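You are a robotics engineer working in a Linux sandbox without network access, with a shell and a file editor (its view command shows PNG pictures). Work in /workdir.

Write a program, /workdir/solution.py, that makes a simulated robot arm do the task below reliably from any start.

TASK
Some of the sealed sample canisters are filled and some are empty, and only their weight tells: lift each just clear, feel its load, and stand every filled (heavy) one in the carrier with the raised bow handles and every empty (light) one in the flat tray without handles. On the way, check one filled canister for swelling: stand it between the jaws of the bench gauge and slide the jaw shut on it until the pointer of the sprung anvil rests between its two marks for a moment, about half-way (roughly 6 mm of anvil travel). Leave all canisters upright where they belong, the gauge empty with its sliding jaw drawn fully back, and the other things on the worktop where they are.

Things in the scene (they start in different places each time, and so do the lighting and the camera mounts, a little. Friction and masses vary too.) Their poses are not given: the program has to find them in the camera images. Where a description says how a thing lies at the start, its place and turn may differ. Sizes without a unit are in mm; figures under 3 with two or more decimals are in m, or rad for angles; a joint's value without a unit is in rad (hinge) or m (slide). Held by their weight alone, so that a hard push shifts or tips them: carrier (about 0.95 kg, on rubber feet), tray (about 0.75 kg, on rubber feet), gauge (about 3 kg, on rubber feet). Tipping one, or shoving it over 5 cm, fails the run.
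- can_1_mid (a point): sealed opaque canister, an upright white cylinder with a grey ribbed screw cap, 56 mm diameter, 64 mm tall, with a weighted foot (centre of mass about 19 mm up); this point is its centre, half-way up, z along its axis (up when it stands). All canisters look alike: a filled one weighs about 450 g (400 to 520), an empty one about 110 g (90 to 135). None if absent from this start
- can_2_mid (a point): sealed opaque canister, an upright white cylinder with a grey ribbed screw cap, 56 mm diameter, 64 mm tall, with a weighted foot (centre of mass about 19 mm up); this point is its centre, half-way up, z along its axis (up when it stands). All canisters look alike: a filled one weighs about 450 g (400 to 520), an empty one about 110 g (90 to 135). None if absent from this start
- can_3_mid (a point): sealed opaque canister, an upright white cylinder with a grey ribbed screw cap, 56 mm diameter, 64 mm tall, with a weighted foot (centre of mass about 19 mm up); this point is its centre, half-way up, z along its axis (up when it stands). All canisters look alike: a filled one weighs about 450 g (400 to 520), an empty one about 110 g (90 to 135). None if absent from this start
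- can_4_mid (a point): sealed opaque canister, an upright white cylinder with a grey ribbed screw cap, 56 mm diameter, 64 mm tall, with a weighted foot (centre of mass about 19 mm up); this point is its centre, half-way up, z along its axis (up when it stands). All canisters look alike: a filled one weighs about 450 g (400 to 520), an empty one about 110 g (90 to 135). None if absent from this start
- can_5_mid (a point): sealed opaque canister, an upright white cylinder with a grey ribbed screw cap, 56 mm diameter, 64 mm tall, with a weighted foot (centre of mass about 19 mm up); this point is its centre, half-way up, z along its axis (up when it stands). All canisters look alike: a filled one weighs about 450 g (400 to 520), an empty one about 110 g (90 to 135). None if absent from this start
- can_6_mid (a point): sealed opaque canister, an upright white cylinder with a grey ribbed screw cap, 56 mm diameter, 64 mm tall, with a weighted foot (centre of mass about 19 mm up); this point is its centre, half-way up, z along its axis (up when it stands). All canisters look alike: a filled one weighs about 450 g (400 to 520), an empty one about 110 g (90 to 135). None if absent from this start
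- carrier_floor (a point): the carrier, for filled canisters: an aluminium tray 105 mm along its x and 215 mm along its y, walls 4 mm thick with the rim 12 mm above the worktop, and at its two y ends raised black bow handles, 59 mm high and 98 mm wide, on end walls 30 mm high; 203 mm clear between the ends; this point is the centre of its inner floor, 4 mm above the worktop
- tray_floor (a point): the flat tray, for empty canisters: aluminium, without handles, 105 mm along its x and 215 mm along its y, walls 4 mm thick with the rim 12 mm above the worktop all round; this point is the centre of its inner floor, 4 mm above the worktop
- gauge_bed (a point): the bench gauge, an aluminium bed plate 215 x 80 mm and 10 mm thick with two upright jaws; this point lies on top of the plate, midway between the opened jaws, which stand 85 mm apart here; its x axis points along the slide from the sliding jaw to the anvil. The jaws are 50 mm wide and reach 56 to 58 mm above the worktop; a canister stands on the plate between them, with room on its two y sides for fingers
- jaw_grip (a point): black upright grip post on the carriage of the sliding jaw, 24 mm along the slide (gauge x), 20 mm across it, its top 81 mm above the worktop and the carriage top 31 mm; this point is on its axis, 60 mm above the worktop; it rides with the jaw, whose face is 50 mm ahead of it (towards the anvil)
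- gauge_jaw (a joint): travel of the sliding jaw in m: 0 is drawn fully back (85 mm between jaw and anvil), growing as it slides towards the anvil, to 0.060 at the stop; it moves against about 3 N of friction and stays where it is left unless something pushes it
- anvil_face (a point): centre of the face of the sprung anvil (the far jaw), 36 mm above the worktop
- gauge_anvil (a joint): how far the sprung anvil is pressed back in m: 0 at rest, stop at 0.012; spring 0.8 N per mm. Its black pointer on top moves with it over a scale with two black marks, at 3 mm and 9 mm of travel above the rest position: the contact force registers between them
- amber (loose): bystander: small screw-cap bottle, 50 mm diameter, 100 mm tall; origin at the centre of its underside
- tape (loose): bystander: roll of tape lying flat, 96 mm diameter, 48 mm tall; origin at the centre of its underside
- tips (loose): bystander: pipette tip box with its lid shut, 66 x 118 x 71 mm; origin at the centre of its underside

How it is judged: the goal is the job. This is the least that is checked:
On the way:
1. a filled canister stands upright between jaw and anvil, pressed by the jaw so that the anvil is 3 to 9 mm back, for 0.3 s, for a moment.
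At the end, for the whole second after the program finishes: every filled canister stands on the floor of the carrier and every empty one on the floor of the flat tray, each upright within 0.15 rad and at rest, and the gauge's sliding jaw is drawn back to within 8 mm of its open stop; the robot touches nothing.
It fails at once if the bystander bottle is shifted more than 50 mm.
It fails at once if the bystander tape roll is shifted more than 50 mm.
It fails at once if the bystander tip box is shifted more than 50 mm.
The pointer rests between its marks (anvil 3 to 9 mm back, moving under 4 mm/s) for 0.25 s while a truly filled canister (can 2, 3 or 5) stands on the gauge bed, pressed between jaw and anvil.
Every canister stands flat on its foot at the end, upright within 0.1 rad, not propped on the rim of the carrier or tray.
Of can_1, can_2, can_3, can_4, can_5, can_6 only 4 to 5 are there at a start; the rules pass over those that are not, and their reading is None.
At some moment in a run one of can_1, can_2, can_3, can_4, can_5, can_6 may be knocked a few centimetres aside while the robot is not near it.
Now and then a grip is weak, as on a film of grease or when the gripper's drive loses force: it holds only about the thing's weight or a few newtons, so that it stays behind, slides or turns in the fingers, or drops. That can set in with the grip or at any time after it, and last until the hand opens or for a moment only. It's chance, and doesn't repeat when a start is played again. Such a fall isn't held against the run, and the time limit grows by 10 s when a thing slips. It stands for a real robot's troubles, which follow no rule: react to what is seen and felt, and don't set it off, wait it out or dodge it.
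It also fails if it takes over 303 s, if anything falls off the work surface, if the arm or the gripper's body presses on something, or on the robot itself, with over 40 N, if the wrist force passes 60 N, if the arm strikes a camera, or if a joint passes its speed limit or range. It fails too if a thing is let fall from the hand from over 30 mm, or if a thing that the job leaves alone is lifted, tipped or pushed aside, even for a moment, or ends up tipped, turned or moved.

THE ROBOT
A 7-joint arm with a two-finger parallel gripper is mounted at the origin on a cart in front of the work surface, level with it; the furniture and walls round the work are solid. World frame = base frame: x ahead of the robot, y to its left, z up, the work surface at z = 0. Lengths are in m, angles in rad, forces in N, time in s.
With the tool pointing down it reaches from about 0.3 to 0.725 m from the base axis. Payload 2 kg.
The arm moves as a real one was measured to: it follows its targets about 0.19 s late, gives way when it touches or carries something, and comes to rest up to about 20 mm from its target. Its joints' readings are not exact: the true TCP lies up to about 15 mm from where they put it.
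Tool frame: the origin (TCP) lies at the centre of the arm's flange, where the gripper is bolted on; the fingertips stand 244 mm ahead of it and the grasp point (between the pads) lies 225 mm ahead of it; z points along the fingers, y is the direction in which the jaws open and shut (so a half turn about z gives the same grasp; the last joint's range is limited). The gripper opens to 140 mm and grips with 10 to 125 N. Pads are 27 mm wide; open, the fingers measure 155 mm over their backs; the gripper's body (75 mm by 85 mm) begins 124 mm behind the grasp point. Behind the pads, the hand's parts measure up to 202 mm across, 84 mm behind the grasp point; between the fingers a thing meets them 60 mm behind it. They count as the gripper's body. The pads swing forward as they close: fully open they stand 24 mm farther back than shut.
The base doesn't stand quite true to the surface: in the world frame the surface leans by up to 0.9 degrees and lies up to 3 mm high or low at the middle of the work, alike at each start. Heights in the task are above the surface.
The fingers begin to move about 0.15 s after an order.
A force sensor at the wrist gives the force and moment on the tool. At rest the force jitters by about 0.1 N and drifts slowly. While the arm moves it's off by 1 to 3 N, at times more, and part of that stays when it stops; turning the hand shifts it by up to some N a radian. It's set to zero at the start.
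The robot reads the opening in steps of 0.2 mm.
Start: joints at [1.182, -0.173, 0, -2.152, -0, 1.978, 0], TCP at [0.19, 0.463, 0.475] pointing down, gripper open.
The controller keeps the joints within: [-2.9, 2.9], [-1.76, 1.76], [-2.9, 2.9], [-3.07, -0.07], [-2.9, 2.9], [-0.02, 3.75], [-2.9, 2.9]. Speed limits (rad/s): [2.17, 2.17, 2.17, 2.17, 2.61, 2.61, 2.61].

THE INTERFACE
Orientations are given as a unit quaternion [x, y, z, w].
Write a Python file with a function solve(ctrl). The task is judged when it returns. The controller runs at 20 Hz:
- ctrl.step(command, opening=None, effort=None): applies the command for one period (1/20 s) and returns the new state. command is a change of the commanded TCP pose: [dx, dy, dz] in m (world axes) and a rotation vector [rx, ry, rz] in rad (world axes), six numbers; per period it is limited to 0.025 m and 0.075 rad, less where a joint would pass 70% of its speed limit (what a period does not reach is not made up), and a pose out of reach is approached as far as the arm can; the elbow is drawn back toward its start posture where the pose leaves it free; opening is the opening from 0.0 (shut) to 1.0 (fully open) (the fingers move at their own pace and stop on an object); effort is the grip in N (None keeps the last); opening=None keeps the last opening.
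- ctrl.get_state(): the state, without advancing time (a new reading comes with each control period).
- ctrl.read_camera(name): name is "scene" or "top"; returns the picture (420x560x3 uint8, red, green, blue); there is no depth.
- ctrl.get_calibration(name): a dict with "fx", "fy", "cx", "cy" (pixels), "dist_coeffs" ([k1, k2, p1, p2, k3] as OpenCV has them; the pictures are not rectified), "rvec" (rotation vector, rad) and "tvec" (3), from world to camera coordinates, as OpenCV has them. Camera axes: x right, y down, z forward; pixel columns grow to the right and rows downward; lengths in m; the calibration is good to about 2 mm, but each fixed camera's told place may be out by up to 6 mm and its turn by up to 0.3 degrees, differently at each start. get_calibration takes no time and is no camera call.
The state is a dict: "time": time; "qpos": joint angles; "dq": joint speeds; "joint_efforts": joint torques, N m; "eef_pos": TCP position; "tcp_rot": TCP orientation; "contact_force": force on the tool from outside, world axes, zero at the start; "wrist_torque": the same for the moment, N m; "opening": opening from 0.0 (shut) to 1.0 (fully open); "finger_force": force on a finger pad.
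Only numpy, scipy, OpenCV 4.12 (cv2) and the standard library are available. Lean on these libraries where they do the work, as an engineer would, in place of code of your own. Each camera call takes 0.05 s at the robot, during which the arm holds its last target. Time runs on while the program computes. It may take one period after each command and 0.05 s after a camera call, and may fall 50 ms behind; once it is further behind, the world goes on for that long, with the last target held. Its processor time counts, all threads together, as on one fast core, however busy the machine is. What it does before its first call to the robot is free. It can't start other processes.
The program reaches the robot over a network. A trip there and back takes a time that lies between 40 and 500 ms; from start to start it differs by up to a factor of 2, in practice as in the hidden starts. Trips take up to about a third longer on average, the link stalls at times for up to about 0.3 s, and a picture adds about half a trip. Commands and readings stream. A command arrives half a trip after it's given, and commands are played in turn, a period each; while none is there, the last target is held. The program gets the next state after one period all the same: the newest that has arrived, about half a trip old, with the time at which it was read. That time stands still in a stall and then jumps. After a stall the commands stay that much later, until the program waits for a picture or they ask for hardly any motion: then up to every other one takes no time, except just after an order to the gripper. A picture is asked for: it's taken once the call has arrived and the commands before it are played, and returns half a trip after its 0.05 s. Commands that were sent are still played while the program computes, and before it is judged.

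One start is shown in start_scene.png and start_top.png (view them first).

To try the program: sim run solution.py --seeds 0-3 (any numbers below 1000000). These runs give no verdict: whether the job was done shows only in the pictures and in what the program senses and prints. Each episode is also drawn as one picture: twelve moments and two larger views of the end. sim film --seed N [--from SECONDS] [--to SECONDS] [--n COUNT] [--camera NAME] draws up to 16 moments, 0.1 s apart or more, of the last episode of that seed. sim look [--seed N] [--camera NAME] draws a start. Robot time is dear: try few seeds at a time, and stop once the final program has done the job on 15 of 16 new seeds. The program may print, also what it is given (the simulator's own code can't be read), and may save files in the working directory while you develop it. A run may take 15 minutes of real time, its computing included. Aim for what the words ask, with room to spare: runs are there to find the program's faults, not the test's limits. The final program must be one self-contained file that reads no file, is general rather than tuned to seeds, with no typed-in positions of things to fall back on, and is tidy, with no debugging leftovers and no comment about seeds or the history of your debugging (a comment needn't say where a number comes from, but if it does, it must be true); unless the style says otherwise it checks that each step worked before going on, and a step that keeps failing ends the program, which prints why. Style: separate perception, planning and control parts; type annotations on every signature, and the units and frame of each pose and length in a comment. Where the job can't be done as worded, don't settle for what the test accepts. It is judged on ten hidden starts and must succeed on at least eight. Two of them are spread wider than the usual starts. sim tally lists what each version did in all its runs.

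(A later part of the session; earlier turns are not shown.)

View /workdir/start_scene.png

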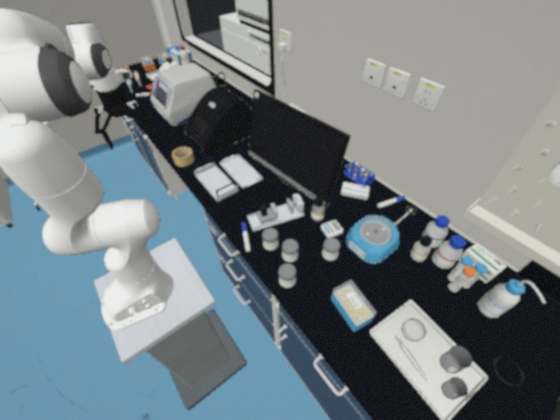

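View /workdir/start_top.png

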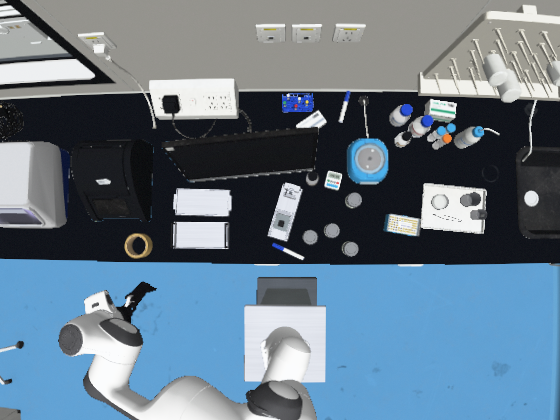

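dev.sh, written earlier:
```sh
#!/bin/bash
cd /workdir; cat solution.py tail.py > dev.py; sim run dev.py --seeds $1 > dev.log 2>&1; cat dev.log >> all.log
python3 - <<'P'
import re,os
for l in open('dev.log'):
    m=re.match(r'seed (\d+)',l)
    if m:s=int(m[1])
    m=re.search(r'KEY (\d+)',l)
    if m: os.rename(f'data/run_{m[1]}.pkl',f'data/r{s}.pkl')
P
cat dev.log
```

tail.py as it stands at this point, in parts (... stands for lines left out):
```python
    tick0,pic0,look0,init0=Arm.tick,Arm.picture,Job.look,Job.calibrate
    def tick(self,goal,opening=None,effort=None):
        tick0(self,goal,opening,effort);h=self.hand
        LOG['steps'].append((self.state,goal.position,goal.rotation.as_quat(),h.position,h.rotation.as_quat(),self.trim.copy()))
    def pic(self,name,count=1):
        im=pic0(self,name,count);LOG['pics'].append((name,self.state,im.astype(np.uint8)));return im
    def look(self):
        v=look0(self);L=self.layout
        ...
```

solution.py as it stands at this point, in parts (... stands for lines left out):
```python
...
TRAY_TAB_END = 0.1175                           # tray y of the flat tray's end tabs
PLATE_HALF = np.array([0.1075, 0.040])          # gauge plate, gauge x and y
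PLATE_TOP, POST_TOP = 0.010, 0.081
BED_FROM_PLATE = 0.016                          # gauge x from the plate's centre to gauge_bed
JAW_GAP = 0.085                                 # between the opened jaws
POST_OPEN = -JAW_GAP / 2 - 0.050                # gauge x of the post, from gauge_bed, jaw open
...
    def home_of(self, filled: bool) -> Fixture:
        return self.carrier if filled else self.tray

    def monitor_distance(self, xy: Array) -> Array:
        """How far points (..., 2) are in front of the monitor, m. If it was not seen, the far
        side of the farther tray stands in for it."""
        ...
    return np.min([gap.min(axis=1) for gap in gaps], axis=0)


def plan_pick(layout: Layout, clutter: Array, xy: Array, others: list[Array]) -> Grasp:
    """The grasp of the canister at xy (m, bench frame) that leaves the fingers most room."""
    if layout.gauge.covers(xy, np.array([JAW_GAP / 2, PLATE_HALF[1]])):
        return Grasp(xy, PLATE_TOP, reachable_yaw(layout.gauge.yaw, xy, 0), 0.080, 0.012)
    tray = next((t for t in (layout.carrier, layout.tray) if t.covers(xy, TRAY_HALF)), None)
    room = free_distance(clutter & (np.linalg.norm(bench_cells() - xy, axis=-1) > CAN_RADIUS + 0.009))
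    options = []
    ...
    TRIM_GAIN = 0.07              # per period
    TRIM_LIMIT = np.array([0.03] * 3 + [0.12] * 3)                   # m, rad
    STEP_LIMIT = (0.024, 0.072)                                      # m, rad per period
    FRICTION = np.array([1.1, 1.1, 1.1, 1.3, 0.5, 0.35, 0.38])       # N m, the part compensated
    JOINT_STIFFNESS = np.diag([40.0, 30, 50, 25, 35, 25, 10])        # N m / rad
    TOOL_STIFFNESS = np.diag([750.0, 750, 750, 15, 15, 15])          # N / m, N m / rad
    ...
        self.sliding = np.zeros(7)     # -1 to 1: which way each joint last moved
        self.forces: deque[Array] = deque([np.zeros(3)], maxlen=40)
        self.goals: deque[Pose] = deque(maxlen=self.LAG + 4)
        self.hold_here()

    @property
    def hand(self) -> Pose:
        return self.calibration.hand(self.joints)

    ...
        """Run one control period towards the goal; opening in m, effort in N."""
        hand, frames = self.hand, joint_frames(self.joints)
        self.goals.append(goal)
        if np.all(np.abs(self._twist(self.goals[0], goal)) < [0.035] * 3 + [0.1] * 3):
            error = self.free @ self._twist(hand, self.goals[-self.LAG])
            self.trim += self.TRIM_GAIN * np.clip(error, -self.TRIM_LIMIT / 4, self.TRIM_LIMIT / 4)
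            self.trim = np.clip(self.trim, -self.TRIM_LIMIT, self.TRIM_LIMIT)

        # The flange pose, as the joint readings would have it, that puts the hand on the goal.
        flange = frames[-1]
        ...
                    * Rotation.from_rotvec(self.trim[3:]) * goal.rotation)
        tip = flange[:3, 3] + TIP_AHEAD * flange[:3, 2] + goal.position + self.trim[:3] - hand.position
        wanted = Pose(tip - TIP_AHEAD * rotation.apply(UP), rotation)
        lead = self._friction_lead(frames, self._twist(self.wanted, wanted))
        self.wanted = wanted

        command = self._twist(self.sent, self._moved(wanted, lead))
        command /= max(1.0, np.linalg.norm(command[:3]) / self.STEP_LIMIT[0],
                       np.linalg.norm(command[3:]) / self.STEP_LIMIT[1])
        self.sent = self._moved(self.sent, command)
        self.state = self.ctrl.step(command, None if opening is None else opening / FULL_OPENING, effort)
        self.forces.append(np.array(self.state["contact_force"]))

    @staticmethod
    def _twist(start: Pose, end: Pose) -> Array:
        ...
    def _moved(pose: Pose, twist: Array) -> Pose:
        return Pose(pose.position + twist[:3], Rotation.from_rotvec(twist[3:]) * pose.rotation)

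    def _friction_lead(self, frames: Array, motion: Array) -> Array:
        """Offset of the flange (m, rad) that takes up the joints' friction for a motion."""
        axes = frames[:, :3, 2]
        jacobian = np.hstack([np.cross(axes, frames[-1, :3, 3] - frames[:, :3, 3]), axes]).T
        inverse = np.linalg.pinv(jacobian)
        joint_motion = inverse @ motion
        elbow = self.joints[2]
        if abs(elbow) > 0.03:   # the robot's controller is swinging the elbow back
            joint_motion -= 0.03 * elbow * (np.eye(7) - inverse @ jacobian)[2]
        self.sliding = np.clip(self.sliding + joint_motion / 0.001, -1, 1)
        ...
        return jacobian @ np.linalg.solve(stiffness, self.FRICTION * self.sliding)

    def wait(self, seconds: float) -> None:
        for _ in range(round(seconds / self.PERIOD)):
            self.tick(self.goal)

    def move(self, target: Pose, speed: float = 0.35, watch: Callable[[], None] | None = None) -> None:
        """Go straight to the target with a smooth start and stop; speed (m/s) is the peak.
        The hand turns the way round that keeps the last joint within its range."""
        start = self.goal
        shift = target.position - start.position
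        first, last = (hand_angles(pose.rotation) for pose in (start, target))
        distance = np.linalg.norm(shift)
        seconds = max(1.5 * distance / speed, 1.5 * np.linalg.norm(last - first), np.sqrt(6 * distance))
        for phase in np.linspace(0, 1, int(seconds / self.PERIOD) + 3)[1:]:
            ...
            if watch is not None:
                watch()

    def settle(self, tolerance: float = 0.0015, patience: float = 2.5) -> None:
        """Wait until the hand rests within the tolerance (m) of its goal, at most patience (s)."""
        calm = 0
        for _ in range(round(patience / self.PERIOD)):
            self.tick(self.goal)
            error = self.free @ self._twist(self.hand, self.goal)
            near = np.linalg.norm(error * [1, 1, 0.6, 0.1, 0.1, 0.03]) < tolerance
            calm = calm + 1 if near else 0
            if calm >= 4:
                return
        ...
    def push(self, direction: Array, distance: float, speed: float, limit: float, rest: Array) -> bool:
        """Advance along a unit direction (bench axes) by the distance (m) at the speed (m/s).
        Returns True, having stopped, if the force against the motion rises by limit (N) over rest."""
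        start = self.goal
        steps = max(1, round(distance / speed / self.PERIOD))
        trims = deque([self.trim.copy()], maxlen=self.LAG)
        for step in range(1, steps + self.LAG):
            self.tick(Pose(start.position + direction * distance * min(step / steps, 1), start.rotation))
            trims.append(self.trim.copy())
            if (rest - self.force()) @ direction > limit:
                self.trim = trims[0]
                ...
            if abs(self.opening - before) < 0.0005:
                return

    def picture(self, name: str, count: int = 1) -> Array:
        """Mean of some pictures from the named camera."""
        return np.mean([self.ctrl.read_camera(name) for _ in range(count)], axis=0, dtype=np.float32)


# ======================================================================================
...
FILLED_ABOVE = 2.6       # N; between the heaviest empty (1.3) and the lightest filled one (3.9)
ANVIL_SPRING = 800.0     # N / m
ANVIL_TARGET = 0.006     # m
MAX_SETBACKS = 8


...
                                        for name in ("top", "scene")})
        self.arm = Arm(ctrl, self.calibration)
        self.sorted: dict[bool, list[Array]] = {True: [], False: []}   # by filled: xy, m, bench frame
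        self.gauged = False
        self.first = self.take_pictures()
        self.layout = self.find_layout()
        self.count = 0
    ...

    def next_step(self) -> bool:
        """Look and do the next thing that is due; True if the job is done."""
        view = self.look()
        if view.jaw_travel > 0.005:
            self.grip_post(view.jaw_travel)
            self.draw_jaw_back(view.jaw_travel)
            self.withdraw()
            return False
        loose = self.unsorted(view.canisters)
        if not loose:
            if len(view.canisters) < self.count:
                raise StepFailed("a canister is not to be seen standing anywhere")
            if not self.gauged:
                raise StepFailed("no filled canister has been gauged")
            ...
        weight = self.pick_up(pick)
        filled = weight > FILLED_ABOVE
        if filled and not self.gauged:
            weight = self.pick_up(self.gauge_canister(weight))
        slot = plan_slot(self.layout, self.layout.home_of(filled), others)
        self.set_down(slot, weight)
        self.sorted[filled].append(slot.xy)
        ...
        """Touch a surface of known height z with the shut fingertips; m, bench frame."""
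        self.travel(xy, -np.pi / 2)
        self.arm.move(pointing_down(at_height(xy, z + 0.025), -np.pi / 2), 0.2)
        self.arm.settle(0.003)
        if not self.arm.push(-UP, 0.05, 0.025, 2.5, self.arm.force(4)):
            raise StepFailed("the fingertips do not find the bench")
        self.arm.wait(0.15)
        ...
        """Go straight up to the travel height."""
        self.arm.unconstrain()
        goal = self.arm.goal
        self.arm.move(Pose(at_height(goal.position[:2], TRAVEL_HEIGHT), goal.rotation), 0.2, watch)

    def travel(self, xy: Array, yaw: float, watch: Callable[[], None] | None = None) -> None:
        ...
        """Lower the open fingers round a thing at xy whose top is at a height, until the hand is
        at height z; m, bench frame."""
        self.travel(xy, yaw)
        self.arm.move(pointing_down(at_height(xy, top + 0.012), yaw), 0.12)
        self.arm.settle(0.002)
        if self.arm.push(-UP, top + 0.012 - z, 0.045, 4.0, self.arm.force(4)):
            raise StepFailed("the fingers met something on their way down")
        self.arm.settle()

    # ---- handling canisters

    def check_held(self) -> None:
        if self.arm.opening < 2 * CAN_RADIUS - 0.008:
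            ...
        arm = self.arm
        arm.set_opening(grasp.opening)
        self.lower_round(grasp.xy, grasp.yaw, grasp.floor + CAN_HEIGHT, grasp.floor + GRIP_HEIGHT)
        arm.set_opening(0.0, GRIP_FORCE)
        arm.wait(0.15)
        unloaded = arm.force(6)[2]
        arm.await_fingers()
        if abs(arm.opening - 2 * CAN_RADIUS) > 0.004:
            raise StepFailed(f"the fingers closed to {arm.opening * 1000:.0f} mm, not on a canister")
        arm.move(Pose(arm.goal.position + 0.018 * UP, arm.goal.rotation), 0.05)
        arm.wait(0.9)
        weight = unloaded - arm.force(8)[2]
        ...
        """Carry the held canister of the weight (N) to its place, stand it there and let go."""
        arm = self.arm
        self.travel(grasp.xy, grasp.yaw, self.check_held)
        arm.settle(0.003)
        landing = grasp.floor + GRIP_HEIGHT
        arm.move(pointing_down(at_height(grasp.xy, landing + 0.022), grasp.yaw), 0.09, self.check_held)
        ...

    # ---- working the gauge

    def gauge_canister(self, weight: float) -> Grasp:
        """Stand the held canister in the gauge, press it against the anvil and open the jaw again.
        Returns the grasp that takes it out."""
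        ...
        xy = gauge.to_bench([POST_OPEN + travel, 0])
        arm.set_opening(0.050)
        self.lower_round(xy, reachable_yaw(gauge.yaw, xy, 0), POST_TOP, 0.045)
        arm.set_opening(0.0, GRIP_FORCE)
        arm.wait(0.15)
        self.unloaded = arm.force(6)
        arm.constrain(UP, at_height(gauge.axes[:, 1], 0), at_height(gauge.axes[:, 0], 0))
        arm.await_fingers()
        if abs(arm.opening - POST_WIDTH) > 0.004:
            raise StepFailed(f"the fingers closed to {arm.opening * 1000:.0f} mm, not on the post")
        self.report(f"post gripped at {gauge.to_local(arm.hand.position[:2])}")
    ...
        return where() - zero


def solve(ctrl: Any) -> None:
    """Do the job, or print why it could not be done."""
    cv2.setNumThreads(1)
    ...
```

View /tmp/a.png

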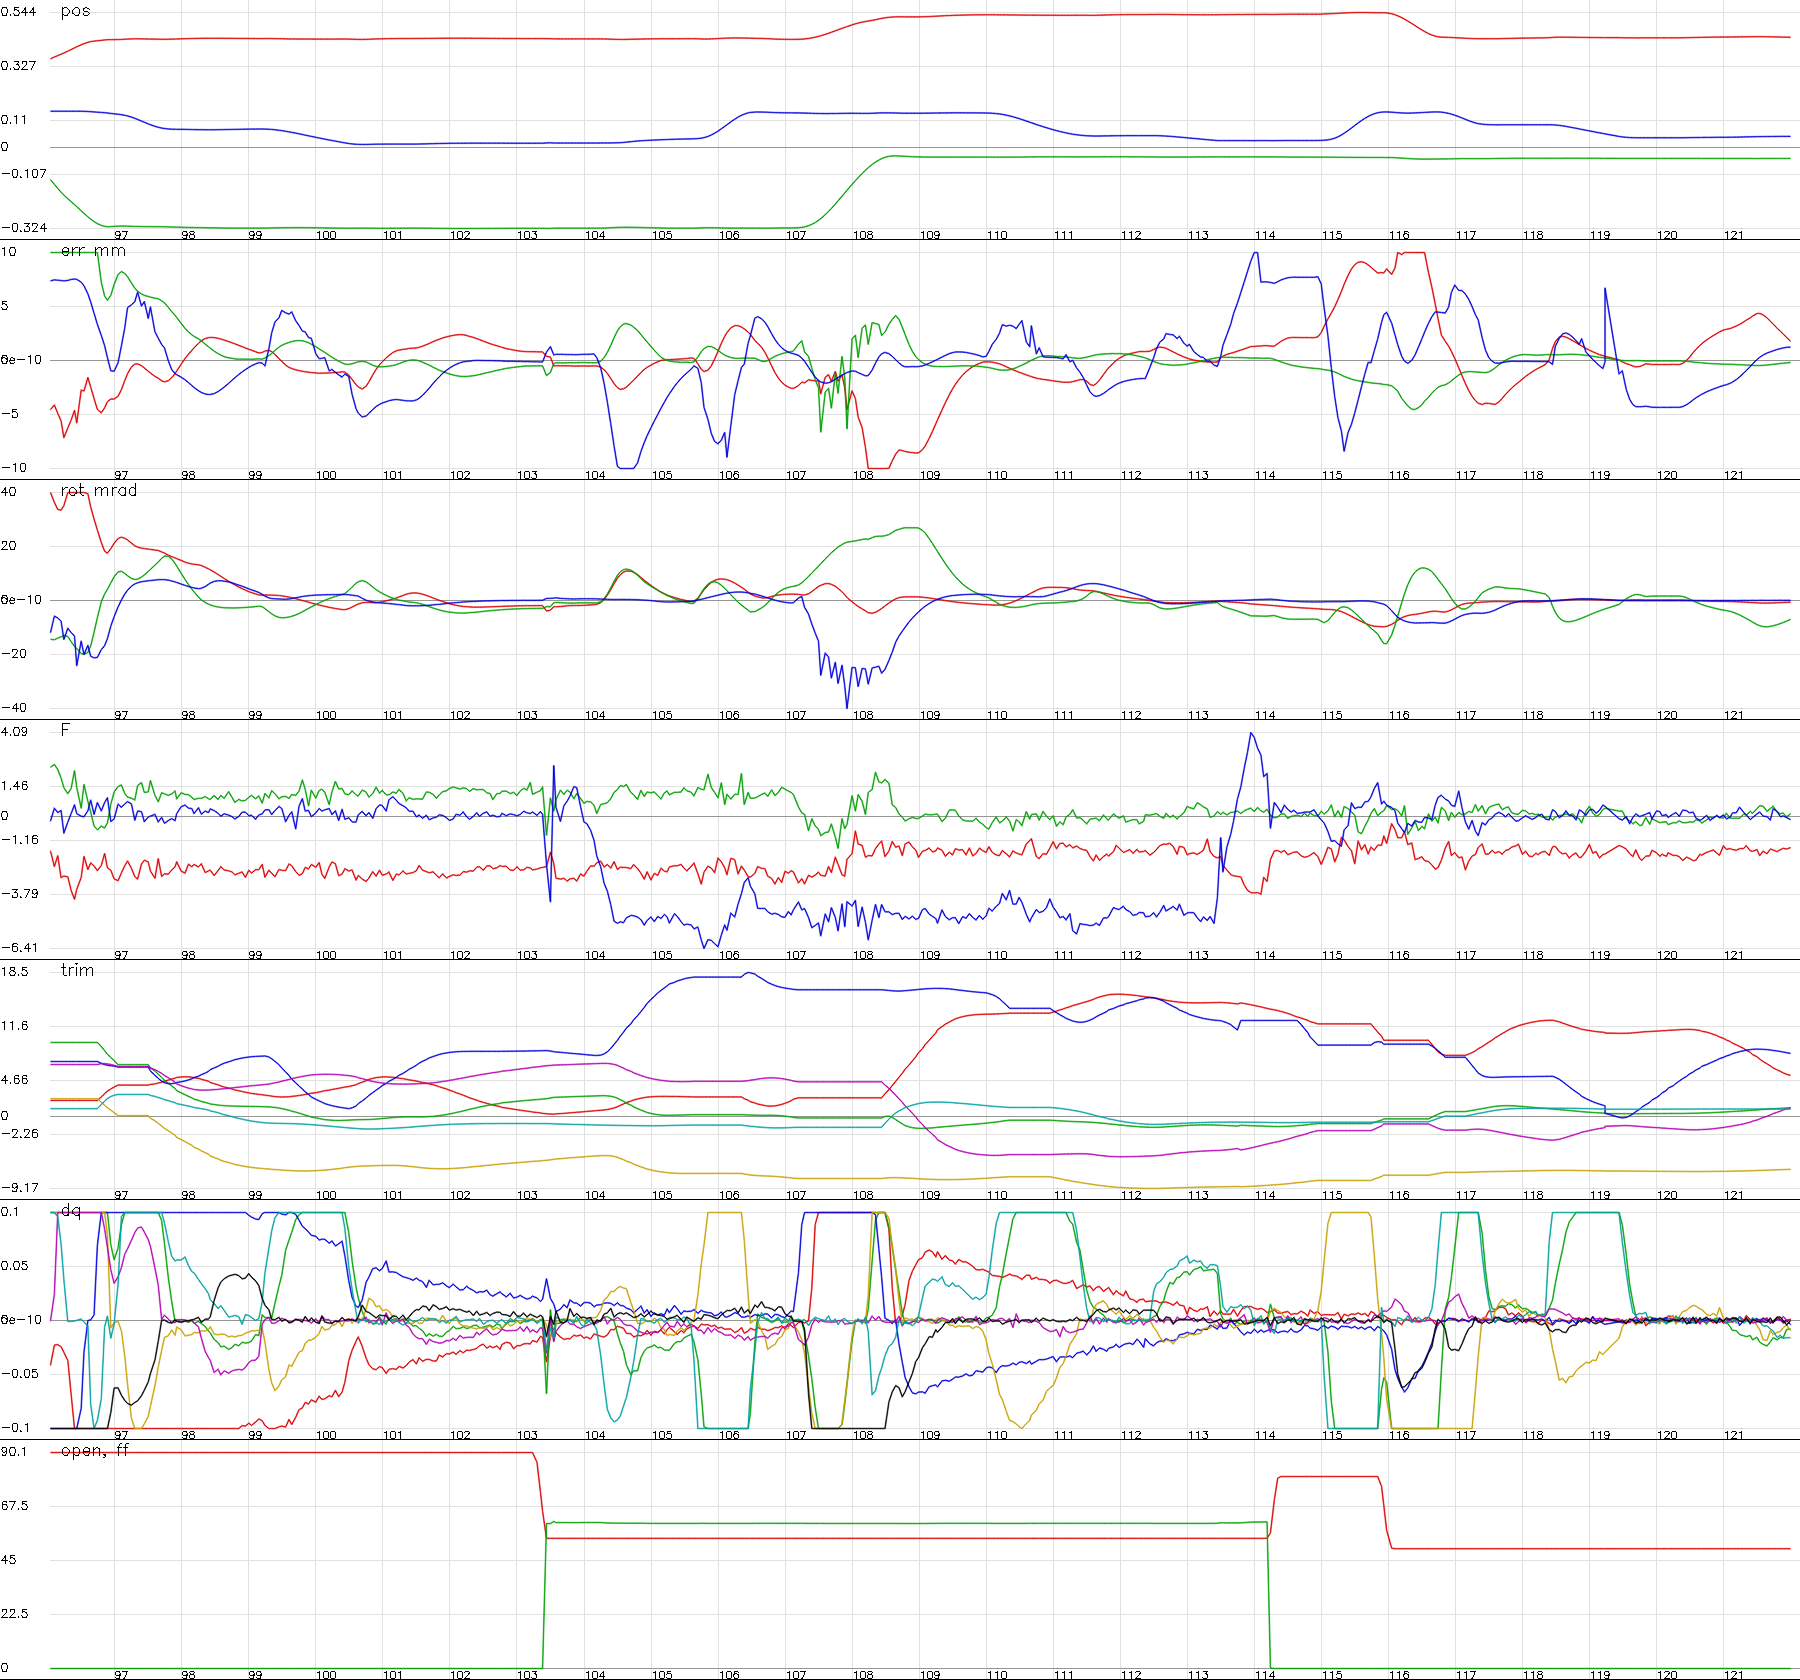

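```bash
cd /workdir; python3 - <<'E'
s=open('solution.py').read()
def rep(a,b):
    global s
    assert s.count(a)==1,(s.count(a),a)
    s=s.replace(a,b)
rep("BED_FROM_PLATE = 0.016 ","BED_FROM_PLATE = 0.015 ")
rep('''    FRICTION = np''','''    JOINT_STEP_LIMIT = 0.06                                          # rad per period
    FRICTION = np''')
rep('''        self.hold_here()

    @property
    def hand''','''        self.stalled = False           # the link stalled, so commands queue and arrive late
        self.hold_here()

    @property
    def hand''')
rep('''        if np.all(np.abs(self._twist(self.goals[0], goal)) < [0.035] * 3 + [0.1] * 3):
            error = self.free @ self._twist(hand, self.goals[-self.LAG])
            self.trim += self.TRIM_GAIN * np.clip(error, -self.TRIM_LIMIT / 4, self.TRIM_LIMIT / 4)
            self.trim = np.clip(self.trim, -self.TRIM_LIMIT, self.TRIM_LIMIT)
''','''        self._update_trim(hand)
''')
rep('''        lead = self._friction_lead(frames, self._twist(self.wanted, wanted))
''','''        axes = frames[:, :3, 2]
        jacobian = np.hstack([np.cross(axes, flange[:3, 3] - frames[:, :3, 3]), axes]).T
        inverse = np.linalg.pinv(jacobian)
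        lead = self._friction_lead(jacobian, inverse, self._twist(self.wanted, wanted))
''')
rep('''                       np.linalg.norm(command[3:]) / self.STEP_LIMIT[1])
''','''                       np.linalg.norm(command[3:]) / self.STEP_LIMIT[1],
                       np.abs(inverse @ command).max() / self.JOINT_STEP_LIMIT)
''')
rep('''        self.state = self.ctrl.step(command, None if opening is None else opening / FULL_OPENING, effort)
        self.forces.append(np.array(self.state["contact_force"]))
''','''        before = self.state["time"]
        self.state = self.ctrl.step(command, None if opening is None else opening / FULL_OPENING, effort)
        self.forces.append(np.array(self.state["contact_force"]))
        self.repeats = self.repeats + 1 if self.state["time"] == before else 0
        self.stalled |= self.repeats >= 2

    def _update_trim(self, hand: Pose) -> None:
        """Integrate the pose error while the goal moves slowly, except along its motion, where
        the error is mostly lag."""
        motion = self._twist(self.goals[0], self.goal)
        distance = np.linalg.norm(motion[:3])
        if distance > 0.09 or np.linalg.norm(motion[3:]) > 0.05 or self.repeats:
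            return
        error = self.free @ self._twist(hand, self.goals[-self.LAG])
        if distance > 0.001:
            error[:3] -= motion[:3] * (error[:3] @ motion[:3]) / distance ** 2
        gain = self.TRIM_GAIN / 2 if self.stalled else self.TRIM_GAIN
        self.trim += gain * np.clip(error, -self.TRIM_LIMIT / 4, self.TRIM_LIMIT / 4)
        self.trim = np.clip(self.trim, -self.TRIM_LIMIT, self.TRIM_LIMIT)
''')
rep('''        self.stalled = False           #''','''        self.repeats = 0               # periods for which no new reading has come
        self.stalled = False           #''')
rep('''    def _friction_lead(self, frames: Array, motion: Array) -> Array:''','''    def _friction_lead(self, jacobian: Array, inverse: Array, motion: Array) -> Array:''')
rep('''        axes = frames[:, :3, 2]
        jacobian = np.hstack([np.cross(axes, frames[-1, :3, 3] - frames[:, :3, 3]), axes]).T
        inverse = np.linalg.pinv(jacobian)
        joint_motion''','''        joint_motion''')
rep('''        for _ in range(round(seconds / self.PERIOD)):
            self.tick(self.goal)

''','''        for _ in range(round(seconds / self.PERIOD)):
            self.catch_up()
            self.tick(self.goal)

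    def catch_up(self) -> None:
        """After a stall, let the queued commands play out, which waiting for a picture does."""
        if self.stalled:
            self.picture("top")

''')
rep('''        start = self.goal
        shift''','''        self.catch_up()
        start = self.goal
        shift''')
rep('''            self.tick(self.goal)
            error = self.free @ self._twist(self.hand, self.goal)
            near = np.linalg.norm(error * [1, 1, 0.6, 0.1, 0.1, 0.03]) < tolerance
            calm = calm + 1 if near else 0
            if calm >= 4:''','''            self.wait(self.PERIOD)
            error = self.free @ self._twist(self.hand, self.goal)
            near = np.linalg.norm(error * [1, 1, 0.3, 0.1, 0.1, 0.03]) < tolerance
            calm = calm + 1 if near else 0
            if calm >= 4:''')
rep("def settle(self, tolerance: float = 0.0015, patience: float = 2.5)","def settle(self, tolerance: float = 0.002, patience: float = 2.5)")
rep('''        for step in range(1, steps + self.LAG):
''','''        for step in range(1, steps + self.LAG):
            self.catch_up()
''')
rep('''    def picture(self, name: str, count: int = 1) -> Array:
        """Mean of some pictures from the named camera."""
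        return np.mean([self.ctrl.read_camera(name) for _ in range(count)], axis=0, dtype=np.float32)
''','''    def picture(self, name: str) -> Array:
        """A picture from the named camera, taken once all commands so far are played."""
        image = self.ctrl.read_camera(name)
        self.stalled, self.repeats = False, 0
        return image.astype(np.float32)
''')
# job
rep('''        self.gauged = False
''','''        self.gauged = False            # a filled canister has been checked
        self.gauge_loaded = False      # a filled canister has been stood in the gauge
''')
rep('''        view = self.look()
        if view.jaw_travel > 0.005:
            self.grip_post(view.jaw_travel)
            self.draw_jaw_back(view.jaw_travel)
            self.withdraw()
            return False
''','''        view = self.look()
        self.gauge_loaded &= any(self.layout.in_gauge(xy) for xy in view.canisters)
        if self.gauge_loaded and not self.gauged:
            self.check_swelling(view.jaw_travel)
            return False
        if view.jaw_travel > 0.004:
            self.draw_jaw_back(view.jaw_travel, self.grip_post(view.jaw_travel))
            self.withdraw()
            return False
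''')
rep('''            weight = self.pick_up(self.gauge_canister(weight))
''','''            self.set_down(plan_gauge_grasp(self.layout, self.layout.gauge.centre), weight)
            self.gauge_loaded = True
            self.check_swelling(0.0)
            at_anvil = self.layout.gauge.to_bench([JAW_GAP / 2 - CAN_RADIUS + 0.001, 0])
            weight = self.pick_up(plan_gauge_grasp(self.layout, at_anvil))
            filled = weight > FILLED_ABOVE
''')
rep('''    def monitor_distance(''','''    def in_gauge(self, xy: Array) -> bool:
        """Whether a point (m, bench frame) is on the gauge's bed."""
        return self.gauge.covers(xy, np.array([JAW_GAP / 2, PLATE_HALF[1]]))

    def monitor_distance(''')
rep('''    if layout.gauge.covers(xy, np.array([JAW_GAP / 2, PLATE_HALF[1]])):
        return Grasp(xy, PLATE_TOP, reachable_yaw(layout.gauge.yaw, xy, 0), 0.080, 0.012)
''','''    if layout.in_gauge(xy):
        return plan_gauge_grasp(layout, xy)
''')
rep('''def plan_pick(''','''def plan_gauge_grasp(layout: Layout, xy: Array) -> Grasp:
    """The grasp of a canister at xy (m, bench frame) in the gauge, from its two free sides."""
    return Grasp(xy, PLATE_TOP, reachable_yaw(layout.gauge.yaw, xy, 0), 0.080, CAN_RADIUS - PAD_HALF_WIDTH)


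def plan_pick(''')
rep('''        self.arm.move(pointing_down(at_height(xy, top + 0.012), yaw), 0.12)
        self.arm.settle(0.002)
''','''        self.arm.move(pointing_down(at_height(xy, top + 0.012), yaw), 0.12)
        self.arm.settle(0.003)
''')
rep('''        arm.settle(0.003)
        landing''','''        arm.settle(0.005)
        landing''')
rep('''        self.arm.move(Pose(at_height(goal.position[:2], TRAVEL_HEIGHT), goal.rotation), 0.2, watch)''','''        self.arm.move(Pose(at_height(goal.position[:2], TRAVEL_HEIGHT), goal.rotation), 0.12, watch)''')
i=s.index('    def gauge_canister');j=s.index('def solve(ctrl')
s=s[:i]+'''    def check_swelling(self, travel: float) -> None:
        """Press the canister in the gauge against the anvil and open the jaw again; the jaw starts
        at about the travel (m)."""
        unloaded = self.grip_post(travel)
        self.draw_jaw_back(travel, unloaded)
        pressed = self.press_anvil(unloaded)
        self.gauged = abs(pressed - ANVIL_TARGET) < 0.0025
        self.report(f"anvil pressed back {pressed * 1000:.1f} mm, by its force")
        self.draw_jaw_back(JAW_AT_CONTACT + ANVIL_TARGET, unloaded)
        if not self.gauged:
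            raise StepFailed("the anvil's force does not fit the travel of the jaw")
        self.withdraw()

    def grip_post(self, travel: float) -> Array:
        """Grip the sliding jaw's post, which is at the travel (m), across the slide.
        Returns the force reading of the free hand; N, bench axes."""
        arm, gauge = self.arm, self.layout.gauge
        xy = gauge.to_bench([POST_OPEN + travel, 0])
        arm.set_opening(0.050)
        self.lower_round(xy, reachable_yaw(gauge.yaw, xy, 0), POST_TOP, POST_GRIP_HEIGHT)
        unloaded = self.close_on(POST_WIDTH)
        arm.constrain(UP, *at_height(gauge.axes.T, 0))
        return unloaded

    def draw_jaw_back(self, travel: float, unloaded: Array) -> None:
        """Pull the gripped jaw, which is at about the travel (m), back against its stop."""
        arm = self.arm
        ahead = at_height(self.layout.gauge.axes[:, 0], 0)
        if not arm.push(-ahead, travel + 0.05, 0.02, 7.0, unloaded):
            raise StepFailed("the jaw does not come back to its stop")
        arm.move(Pose(arm.goal.position + 0.012 * ahead, arm.goal.rotation), 0.06)   # eases the pull
        self.report(f"jaw stop at {self.layout.gauge.to_local(arm.hand.position[:2])}")

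    def press_anvil(self, unloaded: Array) -> float:
        """Slide the gripped jaw from its open stop until the anvil should be at its target, and
        rest there. Returns the anvil's travel (m) as told by the rise in force."""
        arm = self.arm
        ahead = at_height(self.layout.gauge.axes[:, 0], 0)

        def post_place() -> float:
            """Along the slide, m; the middle of the pads' contact with the post."""
            hand = arm.hand
            return (hand.position - hand.rotation.apply(UP) * (POST_TOP - POST_GRIP_HEIGHT) / 2) @ ahead

        stop, sliding = post_place(), []
        for _ in range(300):
            arm.catch_up()
            anvil = post_place() - stop - JAW_AT_CONTACT
            force = (unloaded - arm.force(1)) @ ahead
            if -0.008 < anvil < 0:
                sliding.append(force)
            if anvil > ANVIL_TARGET - 0.0004 or force > 15:
                break
            speed = np.clip(1.2 * (ANVIL_TARGET - anvil), 0.005, 0.02)
            arm.tick(Pose(arm.goal.position + ahead * speed * arm.PERIOD, arm.goal.rotation))
        arm.wait(1.3)
        self.report(f"travel {post_place() - stop:.4f} {np.median(sliding):.2f}")
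        if len(sliding) < 3:
            raise StepFailed("the jaw is blocked before the canister can be at the anvil")
        return float((unloaded - arm.force(10)) @ ahead - np.median(sliding)) / ANVIL_SPRING


'''+s[j:]
rep('''        arm.set_opening(0.0, GRIP_FORCE)
        arm.wait(0.15)
        unloaded = arm.force(6)[2]
        arm.await_fingers()
        if abs(arm.opening - 2 * CAN_RADIUS) > 0.004:
            raise StepFailed(f"the fingers closed to {arm.opening * 1000:.0f} mm, not on a canister")
''','''        unloaded = self.close_on(2 * CAN_RADIUS)[2]
        self.report(f"gripped {np.round((arm.hand.position - at_height(grasp.xy, grasp.floor + GRIP_HEIGHT)) * 1000, 1)} yaw {grasp.yaw:.2f} clear {grasp.clearance:.3f} open {arm.opening:.4f} ff {arm.state['finger_force']:.0f}")
''')
rep('''    # ---- handling canisters
''','''    def close_on(self, width: float) -> Array:
        """Grip a thing of the width (m). Returns the force reading just before; N, bench axes."""
        self.arm.set_opening(0.0, GRIP_FORCE)
        self.arm.wait(0.1)
        unloaded = self.arm.force(7)
        self.arm.await_fingers()
        if abs(self.arm.opening - width) > 0.004:
            raise StepFailed(f"the fingers closed to {self.arm.opening * 1000:.0f} mm, not {width * 1000:.0f} mm")
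        return unloaded

    # ---- handling canisters
''')
rep('''MAX_SETBACKS = 8''','''JAW_AT_CONTACT = JAW_GAP - 2 * CAN_RADIUS   # jaw travel at which a canister meets the anvil, m
POST_GRIP_HEIGHT = 0.045                    # of the hand origin while it holds the post, m
MAX_SETBACKS = 8''')
open('solution.py','w').write(s)
t=open('tail.py').read()
t=t.replace("self.trim.copy()))","self.trim.copy(),self.sent.position,self.sent.rotation.as_quat()))").replace("def pic(self,name,count=1):\n        im=pic0(self,name,count);LOG['pics'].append((name,self.state,im.astype(np.uint8)));return im","def pic(self,name):\n        st=self.stalled;im=pic0(self,name)\n        if not st: LOG['pics'].append((name,self.state,im.astype(np.uint8)))\n        return im")
open('tail.py','w').write(t)
E
time ./dev.sh 5,15,16
```

```text
seed 5: stopped at 197.30 s: the arm or the gripper's body pressed on something with over 40 N (gripper body on can_2_c1) (197.3 s, 2.66 s of it while the program computed)
  peaks (forces smoothed over 0.04 s; joint_speed as a share of its limit): {'wrist_N': 39.46, 'joint_speed': 0.6}
  printed:
      29.4 s  calibrated; 5 canisters
    errors [ 1.4  6.9  1.5 -8.   3.4 -2.3  0.  -4.6  3.2 -2.4 -0.  -0.4  1.6 -1.   0.   0.7  0.2  1.3 -1.2  0.3  0.4 -0.9]
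    misfit 5 [ 0.  -0.4  0.2 -0.1 -0.4  0.2 -0.4  0.4  0.4 -0.1  0.1  0.1 -0.3 -0.6 -0.6 -0.1  0.6 -0.1  0.   0.3  0.3  0.6]
      31.2 look n=5 jaw=16.0 placed-err=[] [[382, -294], [434, -380], [448, -87], [469, -302], [552, -132]]
      41.0 s  jaw stop at [-0.09263919 -0.00084456]
      45.8 look n=5 jaw=-0.2 placed-err=[] [[382, -294], [434, -380], [448, -87], [469, -302], [552, -131]]
      52.3 s  gripped [ 2.5 -0.3  1.8] yaw -0.77 clear 0.030 open 0.0540 ff 60
      56.3 s  weight 0.62 N, 1.07 N
      63.1 s  landed [0.9 0.3 1.4] clear 0.0145 xy [0.4215 0.2683]
      63.8 s  released 0.93
      65.4 s  stood an empty one in the tray
      66.8 look n=5 jaw=-0.3 placed-err=[[11.0, -35.4]] [[382, -294], [433, 233], [434, -380], [449, -87], [469, -302]]
      73.2 s  gripped [ 1.1 -0.8  1.9] yaw -0.66 clear 0.029 open 0.0540 ff 61
      77.1 s  weight 1.52 N, 1.67 N
      84.2 s  landed [1.5 0.1 2.4] clear 0.0115 xy [0.4101 0.3308]
      84.9 s  released 1.66
      86.5 s  stood an empty one in the tray
      88.0 look n=5 jaw=-0.3 placed-err=[[-0.9, 2.9]] [[409, 334], [433, 233], [434, -380], [448, -87], [469, -302]]
      94.7 s  gripped [-0.5  0.5 -1.4] yaw -1.50 clear 0.029 open 0.0540 ff 61
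      98.7 s  weight 4.90 N, 4.70 N
     105.8 s  landed [ 0.4  0.  -0.7] clear 0.0145 xy [0.556  0.0571]
     106.5 s  released 5.08
     114.6 s  jaw stop at [-0.09066637 -0.00090043]
     120.4 s  travel 0.0350 4.03
     120.4 s  anvil pressed back 5.6 mm, by its force
     124.3 s  jaw stop at [-0.09073066 -0.00087727]
     131.7 s  gripped [1.  0.7 2.1] yaw 0.23 clear 0.015 open 0.0540 ff 61
     135.6 s  weight 4.78 N, 4.77 N
     143.1 s  landed [1.1 0.3 2.5] clear 0.0145 xy [0.5458 0.2621]
     143.8 s  released 4.67
     145.5 s  stood a filled one in the carrier
     147.4 look n=5 jaw=-0.2 placed-err=[[0.6, 4.4], [0.0, -0.0]] [[409, 334], [433, 233], [449, -87], [469, -302], [546, 266]]
     153.5 s  gripped [ 1.  -0.8  2.9] yaw -0.77 clear 0.089 open 0.0554 ff 17
     155.8 s  setback: the canister has slipped out of the fingers
     158.9 look n=5 jaw=-0.2 placed-err=[[-0.0, -0.0], [0.0, 0.0]] [[409, 334], [433, 233], [449, -87], [481, -290], [546, 266]]
     164.9 s  gripped [ 0.3 -1.5  2.4] yaw -0.77 clear 0.077 open 0.0540 ff 61
     168.5 s  weight 5.01 N, 4.87 N
     176.2 s  landed [ 0.9 -0.4  3. ] clear 0.0115 xy [0.5297 0.2006]
     176.9 s  released 5.28
     178.5 s  stood a filled one in the carrier
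     179.9 look n=4 jaw=-0.2 placed-err=[[16.7, 65.8], [-0.0, -0.0]] [[409, 334], [433, 233], [448, -87], [546, 266]]
     186.0 s  gripped [ 1.6 -0.2  5.3] yaw -0.77 clear 0.028 open 0.0538 ff 61
     189.6 s  weight 4.42 N, 4.31 N
     196.7 s  setback: the hand does not get to where it is sent
    KEY 1799226490826105892
seed 15: ran (166.56 s, 2.41 s of it while the program computed)
  peaks (forces smoothed over 0.04 s; joint_speed as a share of its limit): {'wrist_N': 11.67, 'joint_speed': 0.56}
  printed:
      28.9 s  calibrated; 4 canisters
    errors [ 4.8  6.7  0.1 -9.2  5.3  1.   0.  -6.   2.8 -2.  -0.1 -0.8  0.4 -1.2  0.2 -1.3  1.9  2.7  0.9  1.5 -1.   0.2]
    misfit 5 [ 0.4 -0.3  0.2  0.2 -0.6 -0.8 -0.6  0.   0.4  0.6  0.2  0.2 -0.1 -0.7  0.4 -0.  -0.3  0.3 -0.   0.1]
      31.1 look n=4 jaw=8.7 placed-err=[] [[389, -371], [447, -258], [533, -238], [579, -417]]
      40.9 s  jaw stop at [-0.09240752 -0.0009222 ]
      45.5 look n=4 jaw=0.6 placed-err=[] [[389, -371], [447, -258], [579, -417], [599, -276]]
      51.4 s  gripped [1.  0.3 0.4] yaw -0.87 clear 0.029 open 0.0554 ff 19
      55.0 s  weight 1.06 N, 0.80 N
      62.0 s  landed [ 0.8  0.2 -1.6] clear 0.0145 xy [0.4379 0.2384]
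      62.7 s  released 1.38
      64.3 s  stood an empty one in the tray
      65.6 look n=4 jaw=0.6 placed-err=[[-0.4, 1.1]] [[437, 239], [447, -258], [579, -417], [599, -276]]
      71.3 s  gripped [ 0.6 -0.5  1.8] yaw -0.77 clear 0.084 open 0.0540 ff 61
      75.3 s  weight 4.79 N, 4.96 N
      80.9 s  landed [ 0.5 -0.9  2.3] clear 0.0145 xy [ 0.5432 -0.0376]
      81.6 s  released 5.13
      89.2 s  jaw stop at [-0.09100441 -0.00108856]
      95.1 s  travel 0.0351 4.38
      95.1 s  anvil pressed back 5.6 mm, by its force
      99.0 s  jaw stop at [-0.09108458 -0.00102889]
     106.3 s  gripped [ 1.5 -0.8  2. ] yaw 0.11 clear 0.015 open 0.0540 ff 61
     109.8 s  weight 4.96 N, 5.20 N
     116.6 s  landed [ 0.9 -0.5  2.2] clear 0.0145 xy [0.559  0.2462]
     117.3 s  released 4.92
     118.9 s  stood a filled one in the carrier
     120.9 look n=4 jaw=0.6 placed-err=[[-0.0, 5.0], [0.0, -0.0]] [[437, 239], [559, 251], [579, -417], [599, -276]]
     127.8 s  gripped [ 1.1 -0.5  3.7] yaw -0.14 clear 0.027 open 0.0540 ff 61
     131.6 s  weight 1.18 N, 1.05 N
     139.5 s  landed [1.  0.3 1.5] clear 0.0095 xy [0.4211 0.1751]
     140.2 s  released 1.50
     141.8 s  stood an empty one in the tray
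     143.0 look n=4 jaw=0.6 placed-err=[[0.0, -0.0], [-0.6, 1.1]] [[420, 176], [437, 239], [559, 251], [599, -276]]
     149.9 s  gripped [-0.  -1.1  0.2] yaw -0.66 clear 0.010 open 0.0543 ff 61
     153.5 s  weight 4.99 N, 4.75 N
     160.9 s  landed [ 0.6  0.2 -0.8] clear 0.0115 xy [0.5442 0.1844]
     161.6 s  released 4.80
     163.2 s  stood a filled one in the carrier
     164.6 look n=4 jaw=0.6 placed-err=[[0.4, -1.1], [0.0, -0.0]] [[420, 176], [437, 239], [545, 183], [559, 251]]
     164.6 s  done
    KEY 1799226440725668207
seed 16: ran (181.12 s, 2.93 s of it while the program computed)
  peaks (forces smoothed over 0.04 s; joint_speed as a share of its limit): {'wrist_N': 11.62, 'joint_speed': 0.69}
  printed:
      29.0 s  calibrated; 4 canisters
    errors [ 2.1  9.1  0.3 -8.6  3.3  1.1  0.  -1.5  0.7 -2.1  2.6  1.5 -1.8  1.8 -2.1 -0.3  0.  -1.5  1.3 -0.5 -0.4 -0.2]
    misfit 5 [ 0.7 -0.  -0.3 -0.3 -0.7 -0.4  0.3  0.1 -0.   0.1  0.2 -0.  -0.5 -0.1 -0.2 -0.2  0.1  0.1  0.7  0.2]
      31.2 look n=4 jaw=32.4 placed-err=[] [[427, -165], [435, -261], [447, -356], [541, -456]]
      42.0 s  jaw stop at [-0.09391829 -0.0009722 ]
      46.4 look n=4 jaw=-1.2 placed-err=[] [[427, -165], [435, -261], [447, -356], [541, -456]]
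      52.7 s  gripped [ 0.6 -0.1  0.2] yaw -1.08 clear 0.032 open 0.0540 ff 60
      56.2 s  weight 1.06 N, 1.08 N
      63.4 s  landed [0.5 0.3 3.4] clear 0.0103 xy [0.5932 0.3098]
      64.1 s  released 0.97
      65.6 s  stood an empty one in the tray
      68.8 look n=4 jaw=-1.2 placed-err=[[1.7, 6.4]] [[427, -165], [435, -261], [541, -456], [595, 316]]
      75.3 s  gripped [ 2.2 -1.6  2.6] yaw -0.77 clear 0.027 open 0.0538 ff 61
      78.9 s  weight 4.37 N, 4.53 N
      85.1 s  landed [ 1.3 -0.7  4.2] clear 0.0145 xy [ 0.5361 -0.0457]
      85.8 s  released 3.88
      93.7 s  jaw stop at [-0.09163329 -0.00095557]
      99.8 s  travel 0.0350 4.34
      99.8 s  anvil pressed back 5.4 mm, by its force
     103.6 s  jaw stop at [-0.09176838 -0.00095031]
     110.6 s  gripped [ 1.3 -0.8  1.7] yaw 0.01 clear 0.015 open 0.0540 ff 61
     114.0 s  weight 4.16 N, 3.79 N
     120.7 s  landed [ 1.5 -0.4  2.5] clear 0.0145 xy [0.4709 0.3075]
     121.4 s  released 4.37
     123.0 s  stood a filled one in the carrier
     124.6 look n=4 jaw=-1.2 placed-err=[[-0.8, 3.7], [0.1, 0.0]] [[427, -165], [470, 311], [541, -456], [595, 316]]
     130.8 s  gripped [ 2.3 -0.7  3.3] yaw -0.87 clear 0.027 open 0.0538 ff 62
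     134.3 s  weight 4.20 N, 4.37 N
     141.2 s  landed [1.7 0.1 5.3] clear 0.0111 xy [0.4599 0.2449]
     141.9 s  released 4.27
     143.4 s  stood a filled one in the carrier
     144.8 look n=3 jaw=-1.2 placed-err=[[10.3, 66.3], [-0.0, 0.0]] [[470, 311], [541, -456], [595, 316]]
     151.6 s  gripped [ 1.7 -1.6  2.4] yaw -0.87 clear 0.021 open 0.0538 ff 60
     155.2 s  weight 1.02 N, 1.09 N
     162.5 s  landed [0.6 0.4 4.6] clear 0.0105 xy [0.5831 0.2475]
     163.2 s  released 1.39
     164.8 s  stood an empty one in the tray
     168.6 look n=3 jaw=-1.2 placed-err=[[0.0, -0.1], [-0.4, 3.8]] [[470, 311], [583, 251], [595, 316]]
     168.6 s  setback: a canister is not to be seen standing anywhere
     170.0 look n=3 jaw=-1.2 placed-err=[[-0.0, 0.0], [0.0, 0.0]] [[470, 311], [583, 251], [595, 316]]
     170.0 s  setback: a canister is not to be seen standing anywhere
     171.4 look n=3 jaw=-1.2 placed-err=[[0.0, 0.0], [-0.0, 0.0]] [[470, 311], [583, 251], [595, 316]]
     171.4 s  setback: a canister is not to be seen standing anywhere
     172.8 look n=3 jaw=-1.2 placed-err=[[0.0, 0.0], [0.0, -0.0]] [[470, 311], [583, 251], [595, 316]]
     172.8 s  setback: a canister is not to be seen standing anywhere
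     174.2 look n=3 jaw=-1.2 placed-err=[[-0.0, -0.0], [0.0, 0.0]] [[470, 311], [583, 251], [595, 316]]
     174.2 s  setback: a canister is not to be seen standing anywhere
     175.6 look n=3 jaw=-1.2 placed-err=[[0.0, 0.0], [0.0, -0.0]] [[470, 311], [583, 251], [595, 316]]
     175.6 s  setback: a canister is not to be seen standing anywhere
     177.0 look n=3 jaw=-1.2 placed-err=[[-0.0, 0.0], [-0.0, 0.0]] [[470, 311], [583, 251], [595, 316]]
     177.0 s  setback: a canister is not to be seen standing anywhere
     178.4 look n=3 jaw=-1.2 placed-err=[[0.0, -0.0], [-0.0, 0.0]] [[470, 311], [583, 251], [595, 316]]
     178.4 s  setback: a canister is not to be seen standing anywhere
    giving up: a canister is not to be seen standing anywhere
    KEY 1799226434069044326
seed 5 drawn, picture: /workdir/pics/film_32_5.png
seed 15 drawn, picture: /workdir/pics/film_32_15.png
seed 16 drawn, picture: /workdir/pics/film_32_16.png
3 run

real	4m19.238s
user	0m0.059s
sys	0m0.004s
```

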